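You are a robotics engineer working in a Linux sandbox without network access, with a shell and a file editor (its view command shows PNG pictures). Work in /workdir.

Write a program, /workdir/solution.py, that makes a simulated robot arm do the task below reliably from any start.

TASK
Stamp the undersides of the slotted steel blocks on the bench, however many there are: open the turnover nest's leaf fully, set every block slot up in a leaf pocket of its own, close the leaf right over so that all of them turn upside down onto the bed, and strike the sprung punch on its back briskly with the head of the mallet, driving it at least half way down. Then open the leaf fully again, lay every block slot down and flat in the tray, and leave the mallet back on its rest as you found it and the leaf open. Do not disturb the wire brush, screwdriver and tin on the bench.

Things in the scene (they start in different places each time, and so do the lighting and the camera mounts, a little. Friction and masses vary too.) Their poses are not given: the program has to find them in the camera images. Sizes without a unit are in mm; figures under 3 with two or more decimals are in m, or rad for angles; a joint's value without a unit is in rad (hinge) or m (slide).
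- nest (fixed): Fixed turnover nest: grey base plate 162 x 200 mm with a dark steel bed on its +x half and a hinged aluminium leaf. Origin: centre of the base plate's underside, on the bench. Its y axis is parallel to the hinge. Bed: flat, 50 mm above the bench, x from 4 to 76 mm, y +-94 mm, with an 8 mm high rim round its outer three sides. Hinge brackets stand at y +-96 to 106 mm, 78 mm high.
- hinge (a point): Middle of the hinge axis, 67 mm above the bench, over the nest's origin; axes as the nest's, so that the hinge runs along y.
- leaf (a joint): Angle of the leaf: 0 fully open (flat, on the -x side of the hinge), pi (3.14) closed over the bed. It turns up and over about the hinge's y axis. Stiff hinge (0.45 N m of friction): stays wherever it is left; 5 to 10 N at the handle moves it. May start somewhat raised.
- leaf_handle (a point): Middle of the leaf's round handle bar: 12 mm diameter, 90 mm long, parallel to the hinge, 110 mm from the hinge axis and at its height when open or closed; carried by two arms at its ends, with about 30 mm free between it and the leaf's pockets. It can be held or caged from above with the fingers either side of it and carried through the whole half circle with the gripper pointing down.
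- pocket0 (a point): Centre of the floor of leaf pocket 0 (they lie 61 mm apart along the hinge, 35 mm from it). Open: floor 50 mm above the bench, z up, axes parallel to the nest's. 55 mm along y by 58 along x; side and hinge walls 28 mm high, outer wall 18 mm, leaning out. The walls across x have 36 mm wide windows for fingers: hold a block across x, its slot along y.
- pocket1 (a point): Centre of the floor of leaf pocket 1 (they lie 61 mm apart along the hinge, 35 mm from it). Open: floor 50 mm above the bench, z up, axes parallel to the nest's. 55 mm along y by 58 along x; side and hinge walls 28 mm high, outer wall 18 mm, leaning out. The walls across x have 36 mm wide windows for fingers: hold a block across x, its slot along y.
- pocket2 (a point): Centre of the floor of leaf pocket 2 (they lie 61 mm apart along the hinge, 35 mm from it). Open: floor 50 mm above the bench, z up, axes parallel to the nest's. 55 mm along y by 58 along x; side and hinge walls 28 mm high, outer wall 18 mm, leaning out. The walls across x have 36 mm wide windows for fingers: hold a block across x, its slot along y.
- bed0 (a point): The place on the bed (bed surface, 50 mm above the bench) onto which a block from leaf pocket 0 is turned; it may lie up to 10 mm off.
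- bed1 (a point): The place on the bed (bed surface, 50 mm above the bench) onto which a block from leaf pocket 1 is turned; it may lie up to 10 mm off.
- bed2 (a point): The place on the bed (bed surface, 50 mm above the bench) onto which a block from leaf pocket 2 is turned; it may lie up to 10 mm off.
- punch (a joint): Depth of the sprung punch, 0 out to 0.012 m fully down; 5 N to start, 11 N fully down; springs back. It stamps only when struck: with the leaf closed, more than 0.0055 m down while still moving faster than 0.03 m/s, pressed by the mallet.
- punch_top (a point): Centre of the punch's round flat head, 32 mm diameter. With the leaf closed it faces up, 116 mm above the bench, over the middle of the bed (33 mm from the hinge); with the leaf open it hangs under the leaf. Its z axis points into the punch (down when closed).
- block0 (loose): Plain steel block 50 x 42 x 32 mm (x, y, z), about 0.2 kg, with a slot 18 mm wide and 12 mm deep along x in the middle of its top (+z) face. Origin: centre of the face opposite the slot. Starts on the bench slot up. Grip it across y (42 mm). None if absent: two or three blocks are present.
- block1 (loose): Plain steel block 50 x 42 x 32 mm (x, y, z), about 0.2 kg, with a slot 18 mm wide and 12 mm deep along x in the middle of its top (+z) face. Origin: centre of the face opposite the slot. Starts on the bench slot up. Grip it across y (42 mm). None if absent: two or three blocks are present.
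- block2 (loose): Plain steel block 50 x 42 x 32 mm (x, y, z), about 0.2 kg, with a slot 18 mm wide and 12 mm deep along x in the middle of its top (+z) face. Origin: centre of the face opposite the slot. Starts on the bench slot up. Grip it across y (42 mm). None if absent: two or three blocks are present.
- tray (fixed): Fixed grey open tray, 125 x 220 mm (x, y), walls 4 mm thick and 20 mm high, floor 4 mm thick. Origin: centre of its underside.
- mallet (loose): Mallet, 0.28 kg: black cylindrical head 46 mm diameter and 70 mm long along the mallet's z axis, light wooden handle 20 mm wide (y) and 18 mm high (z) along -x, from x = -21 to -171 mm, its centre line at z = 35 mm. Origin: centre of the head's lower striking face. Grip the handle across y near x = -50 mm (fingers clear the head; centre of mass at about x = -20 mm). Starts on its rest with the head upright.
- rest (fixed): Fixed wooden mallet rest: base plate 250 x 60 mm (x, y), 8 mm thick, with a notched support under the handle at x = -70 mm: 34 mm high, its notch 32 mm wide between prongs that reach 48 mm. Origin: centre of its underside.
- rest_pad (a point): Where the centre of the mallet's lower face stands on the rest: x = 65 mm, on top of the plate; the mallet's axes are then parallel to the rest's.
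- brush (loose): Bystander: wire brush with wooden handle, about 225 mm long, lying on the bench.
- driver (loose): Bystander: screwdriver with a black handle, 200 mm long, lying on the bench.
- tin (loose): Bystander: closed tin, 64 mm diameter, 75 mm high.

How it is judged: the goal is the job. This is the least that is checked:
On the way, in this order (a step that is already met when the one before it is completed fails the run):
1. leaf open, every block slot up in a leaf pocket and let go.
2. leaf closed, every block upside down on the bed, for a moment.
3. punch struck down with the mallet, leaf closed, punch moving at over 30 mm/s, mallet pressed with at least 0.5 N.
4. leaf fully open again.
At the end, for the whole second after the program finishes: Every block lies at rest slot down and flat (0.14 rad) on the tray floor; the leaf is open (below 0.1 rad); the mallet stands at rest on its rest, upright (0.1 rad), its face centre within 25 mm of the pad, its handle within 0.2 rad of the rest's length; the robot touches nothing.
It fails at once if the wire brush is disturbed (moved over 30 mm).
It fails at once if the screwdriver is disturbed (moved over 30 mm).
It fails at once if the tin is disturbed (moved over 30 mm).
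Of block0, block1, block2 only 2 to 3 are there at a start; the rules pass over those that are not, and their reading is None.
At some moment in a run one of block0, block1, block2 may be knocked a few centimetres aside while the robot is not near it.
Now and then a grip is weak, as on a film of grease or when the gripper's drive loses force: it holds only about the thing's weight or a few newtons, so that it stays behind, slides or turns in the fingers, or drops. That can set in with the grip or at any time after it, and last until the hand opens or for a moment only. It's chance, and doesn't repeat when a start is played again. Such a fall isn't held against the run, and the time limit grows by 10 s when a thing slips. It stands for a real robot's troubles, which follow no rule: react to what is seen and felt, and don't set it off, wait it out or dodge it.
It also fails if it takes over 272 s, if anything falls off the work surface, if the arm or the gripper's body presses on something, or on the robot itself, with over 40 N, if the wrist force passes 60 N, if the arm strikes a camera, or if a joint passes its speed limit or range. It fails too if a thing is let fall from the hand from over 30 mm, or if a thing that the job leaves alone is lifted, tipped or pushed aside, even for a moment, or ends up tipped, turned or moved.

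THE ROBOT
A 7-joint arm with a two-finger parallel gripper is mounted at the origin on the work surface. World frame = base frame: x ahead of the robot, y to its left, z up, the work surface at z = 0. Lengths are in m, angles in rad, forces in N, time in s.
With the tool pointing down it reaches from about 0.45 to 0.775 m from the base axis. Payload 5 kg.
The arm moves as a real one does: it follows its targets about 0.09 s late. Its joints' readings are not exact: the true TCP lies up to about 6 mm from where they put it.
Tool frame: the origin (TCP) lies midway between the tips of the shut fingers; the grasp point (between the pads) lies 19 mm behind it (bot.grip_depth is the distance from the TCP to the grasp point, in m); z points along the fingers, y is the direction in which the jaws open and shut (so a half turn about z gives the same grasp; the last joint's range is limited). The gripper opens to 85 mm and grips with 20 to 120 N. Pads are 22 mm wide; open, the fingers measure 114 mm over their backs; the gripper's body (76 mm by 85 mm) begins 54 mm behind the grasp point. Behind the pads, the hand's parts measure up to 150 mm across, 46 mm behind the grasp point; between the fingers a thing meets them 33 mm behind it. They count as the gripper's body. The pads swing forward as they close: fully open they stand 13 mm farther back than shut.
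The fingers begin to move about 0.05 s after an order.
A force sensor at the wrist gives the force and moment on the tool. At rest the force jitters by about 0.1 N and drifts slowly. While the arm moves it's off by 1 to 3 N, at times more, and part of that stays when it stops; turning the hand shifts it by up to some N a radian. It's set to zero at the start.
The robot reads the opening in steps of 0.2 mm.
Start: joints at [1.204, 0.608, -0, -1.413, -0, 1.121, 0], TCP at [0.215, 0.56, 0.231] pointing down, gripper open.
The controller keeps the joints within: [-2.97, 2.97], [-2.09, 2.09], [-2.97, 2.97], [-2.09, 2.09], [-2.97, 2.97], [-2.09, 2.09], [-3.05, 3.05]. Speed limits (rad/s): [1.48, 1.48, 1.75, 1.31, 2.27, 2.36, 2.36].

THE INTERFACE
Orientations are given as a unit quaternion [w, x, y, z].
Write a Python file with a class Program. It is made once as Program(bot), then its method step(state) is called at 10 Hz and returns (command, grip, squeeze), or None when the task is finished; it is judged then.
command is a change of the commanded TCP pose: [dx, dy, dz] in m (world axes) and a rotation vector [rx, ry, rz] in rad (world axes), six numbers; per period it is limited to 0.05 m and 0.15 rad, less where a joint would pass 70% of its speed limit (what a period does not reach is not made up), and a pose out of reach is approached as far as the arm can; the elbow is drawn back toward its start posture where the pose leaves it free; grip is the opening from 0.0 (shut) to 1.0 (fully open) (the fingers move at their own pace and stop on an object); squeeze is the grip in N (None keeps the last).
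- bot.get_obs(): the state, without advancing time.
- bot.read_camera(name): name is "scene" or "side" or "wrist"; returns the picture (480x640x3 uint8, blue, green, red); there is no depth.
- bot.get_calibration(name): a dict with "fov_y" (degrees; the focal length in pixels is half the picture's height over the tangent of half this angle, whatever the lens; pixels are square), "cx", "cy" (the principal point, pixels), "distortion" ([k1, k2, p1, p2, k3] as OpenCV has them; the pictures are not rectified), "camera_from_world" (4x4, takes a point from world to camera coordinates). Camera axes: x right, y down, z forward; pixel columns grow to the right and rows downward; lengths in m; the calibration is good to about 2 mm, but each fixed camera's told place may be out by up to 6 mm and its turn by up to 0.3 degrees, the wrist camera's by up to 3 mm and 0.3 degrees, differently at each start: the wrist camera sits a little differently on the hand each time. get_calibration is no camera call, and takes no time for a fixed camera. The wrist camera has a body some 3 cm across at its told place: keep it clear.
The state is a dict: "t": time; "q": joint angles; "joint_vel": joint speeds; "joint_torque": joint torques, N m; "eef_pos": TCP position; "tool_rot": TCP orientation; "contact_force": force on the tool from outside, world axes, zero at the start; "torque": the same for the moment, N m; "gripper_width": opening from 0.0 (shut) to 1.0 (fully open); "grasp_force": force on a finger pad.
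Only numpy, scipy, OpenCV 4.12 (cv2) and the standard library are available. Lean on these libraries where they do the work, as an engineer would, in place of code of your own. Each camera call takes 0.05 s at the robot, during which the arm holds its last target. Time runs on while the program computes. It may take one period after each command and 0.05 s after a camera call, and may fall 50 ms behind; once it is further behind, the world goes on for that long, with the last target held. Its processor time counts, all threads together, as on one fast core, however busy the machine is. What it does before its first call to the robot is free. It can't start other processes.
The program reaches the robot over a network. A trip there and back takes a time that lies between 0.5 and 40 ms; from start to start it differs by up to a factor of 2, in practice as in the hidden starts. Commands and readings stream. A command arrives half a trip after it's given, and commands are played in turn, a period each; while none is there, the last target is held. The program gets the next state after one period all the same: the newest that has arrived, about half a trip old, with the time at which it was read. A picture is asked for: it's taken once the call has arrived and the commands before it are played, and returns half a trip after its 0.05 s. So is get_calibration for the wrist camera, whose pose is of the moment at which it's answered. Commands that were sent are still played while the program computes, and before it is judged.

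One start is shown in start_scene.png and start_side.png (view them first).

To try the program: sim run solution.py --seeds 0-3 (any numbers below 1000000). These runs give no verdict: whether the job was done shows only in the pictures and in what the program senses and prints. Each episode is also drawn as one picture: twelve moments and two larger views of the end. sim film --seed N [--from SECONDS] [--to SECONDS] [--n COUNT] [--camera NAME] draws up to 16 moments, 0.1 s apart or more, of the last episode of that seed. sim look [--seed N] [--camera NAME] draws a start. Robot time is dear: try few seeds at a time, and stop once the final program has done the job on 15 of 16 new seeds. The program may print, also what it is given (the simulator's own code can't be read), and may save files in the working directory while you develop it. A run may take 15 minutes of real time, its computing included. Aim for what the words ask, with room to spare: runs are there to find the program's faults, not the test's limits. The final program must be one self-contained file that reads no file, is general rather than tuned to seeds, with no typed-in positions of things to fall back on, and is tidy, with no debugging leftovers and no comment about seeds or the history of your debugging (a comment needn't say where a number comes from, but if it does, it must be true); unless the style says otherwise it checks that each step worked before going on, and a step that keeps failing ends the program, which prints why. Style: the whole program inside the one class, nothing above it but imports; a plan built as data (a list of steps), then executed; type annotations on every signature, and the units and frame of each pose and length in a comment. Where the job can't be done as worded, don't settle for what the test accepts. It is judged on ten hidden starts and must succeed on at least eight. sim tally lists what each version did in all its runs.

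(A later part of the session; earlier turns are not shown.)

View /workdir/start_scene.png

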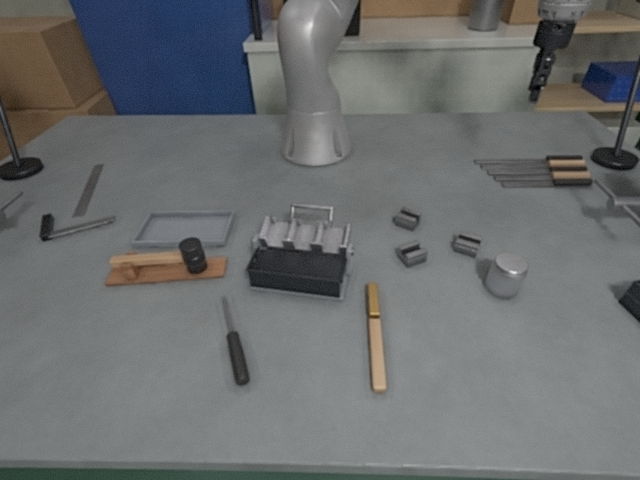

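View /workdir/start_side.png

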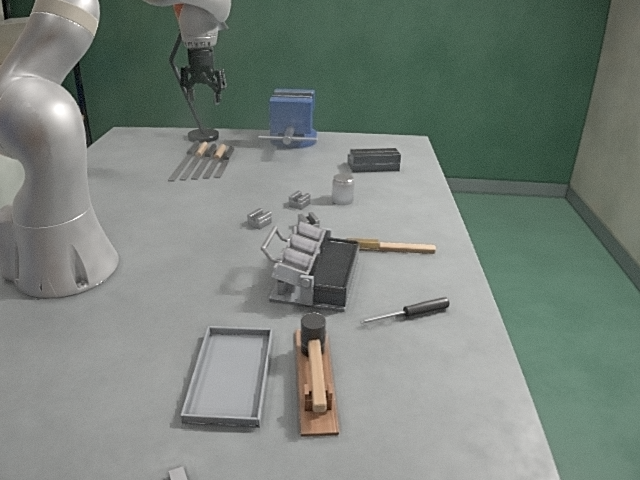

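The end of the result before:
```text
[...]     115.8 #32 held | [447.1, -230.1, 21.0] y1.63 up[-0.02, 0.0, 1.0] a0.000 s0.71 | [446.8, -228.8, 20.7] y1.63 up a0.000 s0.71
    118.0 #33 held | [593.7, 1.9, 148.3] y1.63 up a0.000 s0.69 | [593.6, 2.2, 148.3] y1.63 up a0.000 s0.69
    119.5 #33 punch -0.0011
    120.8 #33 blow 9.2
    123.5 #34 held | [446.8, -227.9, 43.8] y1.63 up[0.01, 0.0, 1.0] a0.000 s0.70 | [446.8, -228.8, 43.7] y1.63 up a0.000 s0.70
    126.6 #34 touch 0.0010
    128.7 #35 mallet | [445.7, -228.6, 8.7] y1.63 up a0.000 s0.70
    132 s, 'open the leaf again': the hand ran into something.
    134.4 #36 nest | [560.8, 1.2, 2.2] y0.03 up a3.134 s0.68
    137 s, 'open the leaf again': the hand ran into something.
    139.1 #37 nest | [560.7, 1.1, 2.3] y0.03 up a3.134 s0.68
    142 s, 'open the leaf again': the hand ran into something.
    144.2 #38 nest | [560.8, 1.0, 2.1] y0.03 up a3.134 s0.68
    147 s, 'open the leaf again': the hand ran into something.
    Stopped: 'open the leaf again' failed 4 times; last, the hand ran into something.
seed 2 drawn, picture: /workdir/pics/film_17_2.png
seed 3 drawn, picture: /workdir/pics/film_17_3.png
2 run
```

```bash
cd /workdir; python3 lg.py 42018 101.3 102.8; echo; python3 lg.py 42018 106.5 109; echo; python3 lg.py 42018 114 116; echo; python3 lg.py 57205 131 132; echo;  python3 lg.py 42018 90.4 93; echo; python3 lg.py 42018 130 133 | cut -c1-140; python3 ov.py 57205 26,13,17,35; sim film --seed 3 --from 130.5 --to 132.2 --n 4 --camera wrist
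```

View /workdir/pics/t.png

```text
101.30 [671.9 -18.9 124.7] [676.5 -13.9  93.7] F [1.6 0.5 1.5] M [ 6.5 -4.9  0.2] w28.0 g0.0
101.40 [676.  -14.3 107.5] [676.5 -13.9  85.8] F [ 0.9  0.6 -0.6] M [ 4.8 -5.3  0.3] w28.0 g0.0
101.50 [676.3 -13.8  93.3] [676.5 -13.9  85.8] F [ 0.4 -0.4 -2. ] M [ 1.9  1.9 -0.9] w28.0 g0.0
101.60 [676.2 -13.8  86.5] [676.5 -13.9  85.8] F [ 0.1 -0.1 -1.3] M [ 1.6  0.2 -0. ] w28.0 g0.0
101.70 [676.4 -13.9  85.7] [676.5 -13.9  83.4] F [0.2 0.2 0.2] M [ 0.2 -0.9  0.6] w28.0 g0.0
101.80 [676.5 -13.9  85.2] [676.5 -13.9  78.8] F [ 0.1 -0.2  0.6] M [-0.4 -0.2  1. ] w28.0 g0.0
101.90 [676.6 -13.9  82.5] [676.5 -13.9  71.8] F [-0.2 -0.2 -0.1] M [0.1 0.3 0.3] w28.0 g0.0
102.00 [676.6 -13.9  77.5] [676.5 -13.9  64.8] F [-0.  -0.1  0.2] M [ 0.  -0.5  0.9] w28.0 g0.0
102.10 [676.5 -13.9  70.7] [676.5 -13.9  57.8] F [-0.4 -0.1  0.4] M [ 0.  -1.8 -0.6] w28.0 g0.0
102.20 [676.5 -13.9  63.7] [676.5 -13.9  53.1] F [-0.1  0.   0.5] M [-0.4  0.1 -1.2] w28.0 g0.0
102.30 [676.4 -13.8  57.3] [676.5 -13.9  50.8] F [-0.4 -0.1 -0.3] M [ 0.6 -1.7 -1.1] w28.0 g0.0
102.40 [676.4 -13.8  53. ] [676.5 -13.9  50.8] F [ 0.2 -0.  -0.5] M [-2.2 -0.2  1.1] w28.0 g0.0
102.50 [676.7 -13.9  51.6] [676.7 -13.9  51.6] F [-1.5 -0.2 21.1] M [  8.6 117.2   2.2] w28.0 g8.7
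102.60 [677.8 -14.   51.8] [676.7 -13.9  51.6] F [26.3 -4.5 11.5] M [ -63.9 -390.5   -0.7] w32.4 g11.0
102.70 [679.1 -14.2  52.2] [676.7 -13.9  54.3] F [26.9 -4.4 10.3] M [ -66.8 -438.2   -0.5] w37.7 g12.2
102.80 [678.8 -14.2  52.7] [676.7 -13.9  59.6] F [20.4 -3.5  3.3] M [ -56.9 -382.3   -2. ] w37.7 g9.3

106.56 [676.3 -13.9  83. ] [676.4 -13.9  73.1] F [ 0.1 -0.   0.3] M [-0.3 -1.1 -0.9] w28.0 g0.0
106.66 [676.3 -13.9  78. ] [676.4 -13.9  66.1] F [-0.4  0.3  0.1] M [ 1.3 -1.3  0.7] w28.0 g0.0
106.76 [676.2 -13.9  71.2] [676.4 -13.9  59.1] F [-0.2 -0.2  0.7] M [ 0.7 -0.8  1.9] w28.0 g0.0
106.86 [676.2 -13.9  64.2] [676.4 -13.9  54.4] F [ 0.7 -0.1 -0.5] M [ 0.4  0.3 -0.4] w28.0 g0.0
106.96 [676.1 -13.9  57.8] [676.4 -13.9  52.1] F [ 0.1 -0.3 -0.7] M [-0.   0.5 -0.3] w28.0 g0.0
107.06 [676.1 -13.9  53.4] [676.4 -13.9  52.1] F [-0.5 -0.1 -0. ] M [ 1.   0.7 -0.2] w28.0 g0.0
107.16 [676.3 -13.9  51.9] [676.4 -13.9  52.1] F [-1.2 -0.4 17.4] M [ 7.1 94.6  1.8] w28.0 g7.1
107.26 [676.4 -13.9  51.9] [676.4 -13.9  52.1] F [-1.9 -0.1 17.6] M [  7.  107.1   2.5] w28.0 g6.9
107.36 [676.4 -13.9  51.7] [676.4 -13.9  52.1] F [0.6 0.3 0.6] M [-1.3 -0.1  0.8] w23.3 g0.2
107.46 [676.2 -13.9  51.3] [676.4 -13.9  52.1] F [-0.1  0.   0.1] M [-1.1 -0.8 -0.3] w15.3 g0.0
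107.56 [676.4 -13.9  51.3] [676.4 -13.9  52.1] F [ 6.3 -0.7 -2.3] M [ -19.2 -117.6   -1.2] w13.3 g2.9
107.66 [677.1 -14.   51.4] [676.4 -13.9  52.1] F [11.  -1.3 -5.9] M [ -26.1 -210.6    0.5] w11.4 g12.7
107.76 [677.1 -14.   51.4] [676.4 -13.9  52.1] F [12.1 -1.5 -4.9] M [ -31.6 -228.4    2.2] w11.2 g14.3
107.86 [677.1 -14.   51.4] [676.4 -13.9  52.1] F [12.  -1.5 -4.8] M [ -31.7 -228.2   -0.3] w11.2 g19.4
107.96 [677.1 -14.   51.4] [676.9 -14.   53.7] F [12.  -1.5 -4.7] M [ -31.2 -230.8   -1.5] w11.2 g19.4
108.06 [677.1 -14.   51.8] [676.9 -14.   51.8] F [10.  -1.1 -6.8] M [ -24.4 -199.4   -0.5] w11.2 g19.4
108.16 [677.2 -14.   52.3] [676.9 -14.   51.8] F [ 4.4 -0.8  2.3] M [-15.7 -87.1  -1.1] w11.0 g20.1
108.26 [676.9 -14.   51.3] [676.9 -14.   51.8] F [-0.4 -0.  -0.6] M [ 0.7  6.7 -0.4] w15.9 g0.0
108.36 [677.7 -14.1  51.4] [676.9 -14.   51.8] F [11.4 -1.7  5.3] M [ -27.9 -173.6   -0.3] w27.7 g4.9
108.46 [677.8 -14.1  51.5] [676.9 -14.   56.2] F [10.7 -1.7  4.8] M [ -25.5 -164.9    0.4] w28.0 g4.8
108.56 [677.2 -14.1  52.4] [676.9 -14.   65.1] F [ 0.7 -0.  -0.6] M [-1.4 -9.  -0.4] w28.0 g0.3
108.66 [676.6 -14.   57.1] [676.9 -14.   78.4] F [-0.2  0.  -1.3] M [ 0.6  0.9 -0.3] w28.0 g0.0
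108.76 [676.6 -14.   66.6] [676.9 -14.   87.3] F [-0.5 -0.3 -0.5] M [0.8 0.5 0.6] w28.0 g0.0
108.86 [676.8 -14.   78.5] [676.9 -14.   91.8] F [-0.2 -0.2  1.3] M [-0.4  0.4 -0.8] w28.0 g0.0
108.96 [676.9 -14.   86.7] [676.9 -14.   91.8] F [-0.1 -0.2  0.8] M [-1.3 -0.9  0.1] w28.0 g0.0

114.09 [676.6 -13.8  86.7] [676.6 -13.8  80.3] F [0.  0.4 0.3] M [-0.3  1.4 -0.1] w28.0 g0.0
114.19 [676.6 -13.8  84.1] [676.6 -13.8  73.3] F [-0.1 -0.   0.6] M [1.3 1.1 0.9] w28.0 g0.0
114.29 [676.6 -13.8  79.1] [676.6 -13.8  66.3] F [-0.2  0.2  0.9] M [ 0.4 -1.  -1.9] w28.0 g0.0
114.39 [676.6 -13.8  72.3] [676.6 -13.8  59.3] F [-0.3  0.3  0.3] M [-0.1  0.4  0.5] w28.0 g0.0
114.49 [676.6 -13.8  65.3] [676.6 -13.8  54.7] F [-0.1 -0.3  0.3] M [-0.8 -2.1 -1. ] w28.0 g0.0
114.59 [676.5 -13.8  58.8] [676.6 -13.8  52.3] F [ 0.3 -0.2 -0.8] M [ 1.4  1.1 -0.6] w28.0 g0.0
114.69 [676.5 -13.8  54.5] [676.6 -13.8  52.3] F [-0.1 -0.  -1.1] M [ 1.5 -0.  -0.4] w28.0 g0.0
114.79 [676.4 -13.8  52.5] [676.6 -13.8  52.3] F [-0.1 -0.6  2.2] M [ 1.3 11.4  0.6] w28.0 g1.0
114.89 [676.6 -13.8  52.4] [676.6 -13.8  52.3] F [-0.1 -0.2  3.1] M [-0.1 18.8 -0.1] w28.0 g1.3
114.99 [676.6 -13.8  52.4] [676.6 -13.8  52.3] F [0.  0.  0.2] M [-1.5 -0.6 -0.7] w23.3 g0.0
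115.09 [676.5 -13.8  52.3] [676.6 -13.8  52.3] F [0.4 0.  0.3] M [ 1.2  0.1 -0.5] w15.3 g0.0
115.19 [676.6 -13.8  52.3] [676.6 -13.8  52.3] F [ 3.2 -0.6 -0.1] M [-12.4 -63.9   0.2] w13.3 g1.6
115.29 [677.2 -13.9  52.5] [676.6 -13.8  52.3] F [ 7.3 -0.9 -4.8] M [ -15.5 -143.8   -1.5] w11.4 g12.7
115.39 [677.2 -13.9  52.4] [676.6 -13.8  52.3] F [ 8.3 -1.1 -3.7] M [ -20.6 -164.6   -1.6] w11.2 g14.1
115.49 [677.2 -13.9  52.4] [676.6 -13.8  52.3] F [ 8.5 -1.3 -3.7] M [ -21.1 -164.     1.1] w11.0 g19.4
115.59 [677.2 -13.9  52.4] [676.9 -13.9  54. ] F [ 8.3 -1.3 -3.5] M [ -22.3 -164.4   -1.1] w11.0 g19.4
115.69 [677.1 -13.9  52.8] [677.1 -13.9  57.3] F [ 8.1 -1.6 -6.9] M [ -19.4 -162.    -2.1] w11.0 g19.4
115.79 [677.2 -13.9  54.6] [676.8 -13.8  62.3] F [ 6.6 -0.4 -8.1] M [ -13.2 -132.4   -2.8] w11.0 g19.4
115.89 [677.1 -13.9  58. ] [676.1 -13.7  68.3] F [ 4.7 -0.1 -7.7] M [ -11.3 -109.1   -1.6] w11.0 g19.5
115.99 [676.7 -13.8  63. ] [675.  -13.5  74.3] F [ 4.9 -0.  -7.4] M [  -6.6 -102.5   -0. ] w11.0 g19.5

131.09 [670.8   4.2  82.5] [670.7   4.2  71.8] F [ 0.3  0.4 -0.1] M [ 0.7 -2.1  0.7] w28.0 g0.0
131.19 [670.8   4.2  77.5] [670.7   4.2  64.8] F [ 0.7 -0.3 -0.4] M [-1.3 -3.6  0.2] w28.0 g0.0
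131.29 [670.8   4.2  70.8] [670.7   4.2  57.8] F [-0.7 -0.3 -0.7] M [-0.5  0.8 -0.7] w28.0 g0.0
131.39 [670.8   4.2  63.7] [670.7   4.2  53.1] F [-0.5 -0.3  0. ] M [-0.3  0.4 -1.7] w28.0 g0.0
131.49 [670.7   4.2  57.3] [670.7   4.2  50.8] F [ 0.3 -0.1 -0.6] M [1.  0.3 0.3] w28.0 g0.0
131.59 [670.6   4.2  53. ] [670.7   4.2  50.8] F [-0.8  0.2  5.5] M [ 0.2 35.9 -0.2] w28.0 g2.8
131.69 [671.1   4.2  51.9] [671.1   4.2  51.9] F [-2.9 -0.1 28.6] M [ -4.6 165.9  -1.2] w28.0 g11.8
131.79 [672.3   4.3  52.1] [671.1   4.2  51.9] F [30.3  1.  14.4] M [  16.6 -450.     3.7] w32.4 g13.1
131.89 [674.    4.3  52.4] [671.1   4.2  54.6] F [32.8  0.9 10.4] M [  18.7 -564.3    1.3] w37.7 g15.9
131.99 [673.7   4.3  52.9] [671.1   4.2  59.9] F [27.9  1.   2. ] M [  17.  -531.2   -1.1] w37.7 g12.4

90.46 [602.4 -47.3 141.6] [602.5 -47.1 136.6] F [ 0.2  0.  -3.4] M [-11.3  -1.5  -0.6] w18.4 g97.6
90.56 [602.4 -47.2 138.2] [602.5 -47.1 136.3] F [-0.   0.  -2.7] M [-11.9   0.3  -1.2] w18.4 g97.6
90.66 [602.4 -47.1 136.5] [602.5 -47.1 135.7] F [ 0.4  0.3 -2.8] M [-10.3  -0.4  -0.6] w18.4 g97.6
90.76 [602.4 -47.1 136. ] [602.5 -47.1 134.8] F [ 0.  -0.2 -2.4] M [-11.5  -1.   -0.7] w18.4 g97.6
90.86 [602.4 -47.1 135.4] [602.5 -47.1 133.9] F [ 0.1  0.4 -2.4] M [-12.5  -1.3   0.9] w18.4 g97.6
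90.96 [602.4 -47.1 134.6] [602.5 -47.1 133. ] F [ 0.1  0.3 -2.5] M [-11.4  -0.5   1.4] w18.4 g97.6
91.06 [602.4 -47.1 133.7] [602.5 -47.1 132.1] F [ 0.3  0.4 -2.5] M [-11.1   0.2  -0.3] w18.4 g97.6
91.16 [602.5 -47.2 132.9] [602.5 -47.1 132.9] F [-0.6 -1.2  1.6] M [-20.9  20.3   2.3] w18.4 g98.2
91.26 [602.5 -47.2 132.5] [602.5 -47.1 135.1] F [-0.7 -1.1  2. ] M [-18.6  18.6   1.7] w18.4 g98.2
91.36 [602.4 -47.2 133.4] [602.5 -47.1 139.5] F [-0.1 -0.  -2.9] M [-13.1  -1.9  -0.4] w18.4 g97.8
91.46 [602.4 -47.1 135.9] [602.5 -47.1 146.2] F [ 0.2 -0.2 -3.3] M [-11.7  -1.3   0.7] w18.4 g97.8
91.56 [602.4 -47.1 140.6] [602.5 -47.1 150.7] F [ 0.3  0.1 -3.7] M [-13.3  -1.6   2.5] w18.4 g97.8
91.66 [602.5 -47.1 146.5] [602.5 -47.1 152.9] F [-0.4 -0.1 -2.7] M [-10.8  -1.4  -1. ] w18.4 g97.8
91.76 [602.5 -47.1 150.7] [602.5 -47.1 152.9] F [ 0.1 -0.1 -2.4] M [-10.7  -1.    0.6] w18.4 g97.8
91.86 [602.5 -47.2 152.5] [602.5 -47.1 152.9] F [ 0.   0.1 -2.4] M [-11.1  -1.3  -1.4] w18.4 g97.8
91.96 [602.4 -47.1 152.8] [602.5 -47.1 146.9] F [ 0.  -0.1 -2.9] M [-11.   -1.2  -1.8] w18.4 g97.8
92.06 [602.6 -47.2 151.3] [602.5 -47.1 135.9] F [ 0.1  0.5 -1.9] M [-14.1   1.5   0.5] w18.4 g97.8
92.16 [602.6 -47.2 144.7] [602.5 -47.1 123.9] F [ 0.4  0.3 -1.9] M [-11.3  -1.    0.6] w18.4 g97.8
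92.26 [602.5 -47.2 133.9] [602.5 -47.1 123.9] F [ 0.5  0.  -3.1] M [-11.8   1.1   0.2] w18.4 g97.8
92.36 [602.5 -47.3 125.2] [602.5 -47.1 123.9] F [ 1.2 -2.2  3.6] M [-33.1 -27.5  -5.7] w18.4 g98.7
92.46 [602.6 -47.3 124.1] [602.5 -47.1 123.9] F [-0.4 -2.1  5.7] M [-29.2  15.    3.6] w18.4 g98.8
92.56 [602.6 -47.3 124.1] [602.5 -47.1 123.9] F [-0.7 -2.1  6.3] M [-26.7  21.5   3.2] w18.4 g98.9
92.66 [602.6 -47.3 124.1] [602.5 -47.1 130.4] F [-0.8 -1.8  6.3] M [-28.6  22.6   4.6] w18.4 g98.9
92.76 [602.5 -47.3 125.7] [602.5 -47.1 143.4] F [ 0.4 -1.7  3.4] M [-24.5   3.3  -1.4] w18.4 g98.8
92.86 [602.5 -47.2 133.1] [602.5 -47.1 156.4] F [ 0.5 -0.3 -0.5] M [-15.   -8.2   0.9] w18.4 g98.4
92.96 [602.4 -47.1 145.2] [602.5 -47.1 162.9] F [ 0.4  1.  -2.5] M [-11.6   1.7  -0.7] w18.4 g97.8

130.03 [605.4  -2.4  68.7] [605.6  -2.5  72.6] F [ 0.1  0.6 -1.9] M [ 0.2  0.8 -0.3] w41.4 g22.6
130.13 [605.4  -2.4  71.2] [605.6  -2.5  72.6] F [-0.2  0.1 -2.6] M [-0.2 -1.8 -1.1] w41.4 g22.6
130.23 [605.4  -2.4  72.3] [605.6  -2.5  72.6] F [-0.1  0.2 -2.6] M [ 0.6  0.2 -0.9] w41.4 g22.6
130.33 [605.4  -2.4  72.5] [605.6  -2.5  80.7] F [-0.1  0.4 -2.6] M [ 0.4 -0.3  1.9] w41.4 g22.6
130.51 [605.2  -2.4  74.5] [605.6  -5.1  94.1] F [-0.   0.3 -3.8] M [ 1.6  0.6 -1.2] w41.4 g22.6
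130.61 [605.2  -3.   83. ] [605.7 -15.9 107.6] F [ 0.   0.1 -3.2] M [3.1 0.6 0.1] w41.4 g22.6
130.71 [605.4  -7.3  96. ] [605.8 -34.7 113. ] F [ 0.3  1.  -2.2] M [12.3 -0.   0.8] w41.4 g22.6
130.81 [605.8 -19.3 107.4] [605.9 -58.9 113. ] F [ 0.9  2.1 -1.7] M [12.4 -1.8 -0.1] w41.4 g22.6
130.91 [606.  -38.6 112.3] [606.  -83.1 113. ] F [ 1.1  1.2 -1.8] M [ 8.5 -0.6  2. ] w41.4 g22.6
131.01 [606.  -62.4 112.9] [ 606.2 -107.2  113. ] F [-0.2  0.1 -1.6] M [ 0.  -0.5  0.5] w41.4 g22.6
131.11 [606.1 -86.6 112.9] [ 606.3 -131.4  113. ] F [-0.4  0.3 -2.1] M [-0.5 -1.5 -0.6] w41.4 g22.6
131.21 [ 606.2 -110.8  112.9] [ 606.4 -155.6  113. ] F [-0.4 -1.  -3.7] M [1.  0.1 1.3] w41.4 g22.6
131.31 [ 606.3 -134.9  112.8] [ 606.6 -179.8  113. ] F [-1.3 -0.5 -2.1] M [-2.6 -0.8 -1.3] w41.4 g22.6
131.41 [ 606.5 -159.1  112.8] [ 606.7 -204.   113. ] F [-0.3 -0.2 -3.3] M [ 1.4  1.7 -3. ] w41.4 g22.6
131.51 [ 606.6 -183.3  112.8] [ 606.8 -228.2  113. ] F [ 0.1  0.7 -2.9] M [-1.3 -0.8 -0.6] w41.4 g22.6
131.61 [ 606.7 -207.5  112.8] [ 606.9 -252.4  113. ] F [ 0.6 -0.  -2.2] M [ 0.4 -1.1  0.2] w41.4 g22.6
131.71 [ 606.9 -231.7  112.8] [ 607.1 -276.6  113. ] F [ 1.4 -0.2 -2. ] M [-0.2 -1.1  0.3] w41.4 g22.6
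131.81 [ 607.  -255.9  112.8] [ 607.2 -300.8  113. ] F [-0.2 -1.2 -2.3] M [1.  0.4 0.2] w41.4 g22.6
131.91 [ 607.2 -280.1  112.8] [ 607.3 -325.   113. ] F [ 0.5  1.5 -1.6] M [-2.5 -0.6  1.1] w41.4 g22.6
132.01 [ 607.3 -304.3  112.8] [ 607.5 -346.1  109.9] F [-0.1  0.8 -2.7] M [-1.2 -0.7 -0.8] w41.4 g22.6
132.11 [ 607.4 -327.8  112.1] [ 607.5 -359.2   98.7] F [ 1.6  0.2 -2.4] M [-5.1 -0.5 -0.1] w41.4 g22.6
132.21 [ 607.5 -347.4  107.4] [ 607.6 -364.1   79.5] F [-0.2 -1.8 -1.5] M [-11.6   1.3  -0.4] w41.4 g22.6
132.31 [ 607.5 -359.4   95. ] [ 607.6 -364.1   63.4] F [ 0.2 -1.9 -0.7] M [-12.    0.8   1.3] w41.4 g22.6
132.41 [ 607.4 -363.7   77.3] [ 607.6 -364.1   55.3] F [-0.6 -1.2 -3.5] M [-7.7  1.2 -0.5] w41.4 g22.6
132.51 [ 607.2 -363.9   62.8] [ 607.6 -364.1   55.3] F [ 0.1 -0.2 -4.4] M [-1.6  0.4 -1.7] w41.4 g22.6
132.61 [ 607.1 -363.9   55.9] [ 607.6 -364.1   55.3] F [-0.1  0.2 -4.2] M [-1.5  0.3 -0.5] w41.4 g22.6
132.71 [ 607.3 -364.    55.1] [ 607.3 -363.5   56.8] F [-0.2 -0.  -2.1] M [-1.1 -1.8  0.9] w41.4 g22.6
132.88 [ 607.3 -363.9   55.5] [ 607.1 -362.8   58.3] F [-0.2 -0.1 -2.3] M [-2.7 -0.5 -0.7] w41.4 g22.6
132.98 [ 607.1 -363.3   56.9] [ 606.8 -362.1   59.8] F [-0.3  0.4 -2.6] M [-2.5 -0.4  0.7] w41.4 g22.6
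picture: /workdir/pics/part_2_3.png
```

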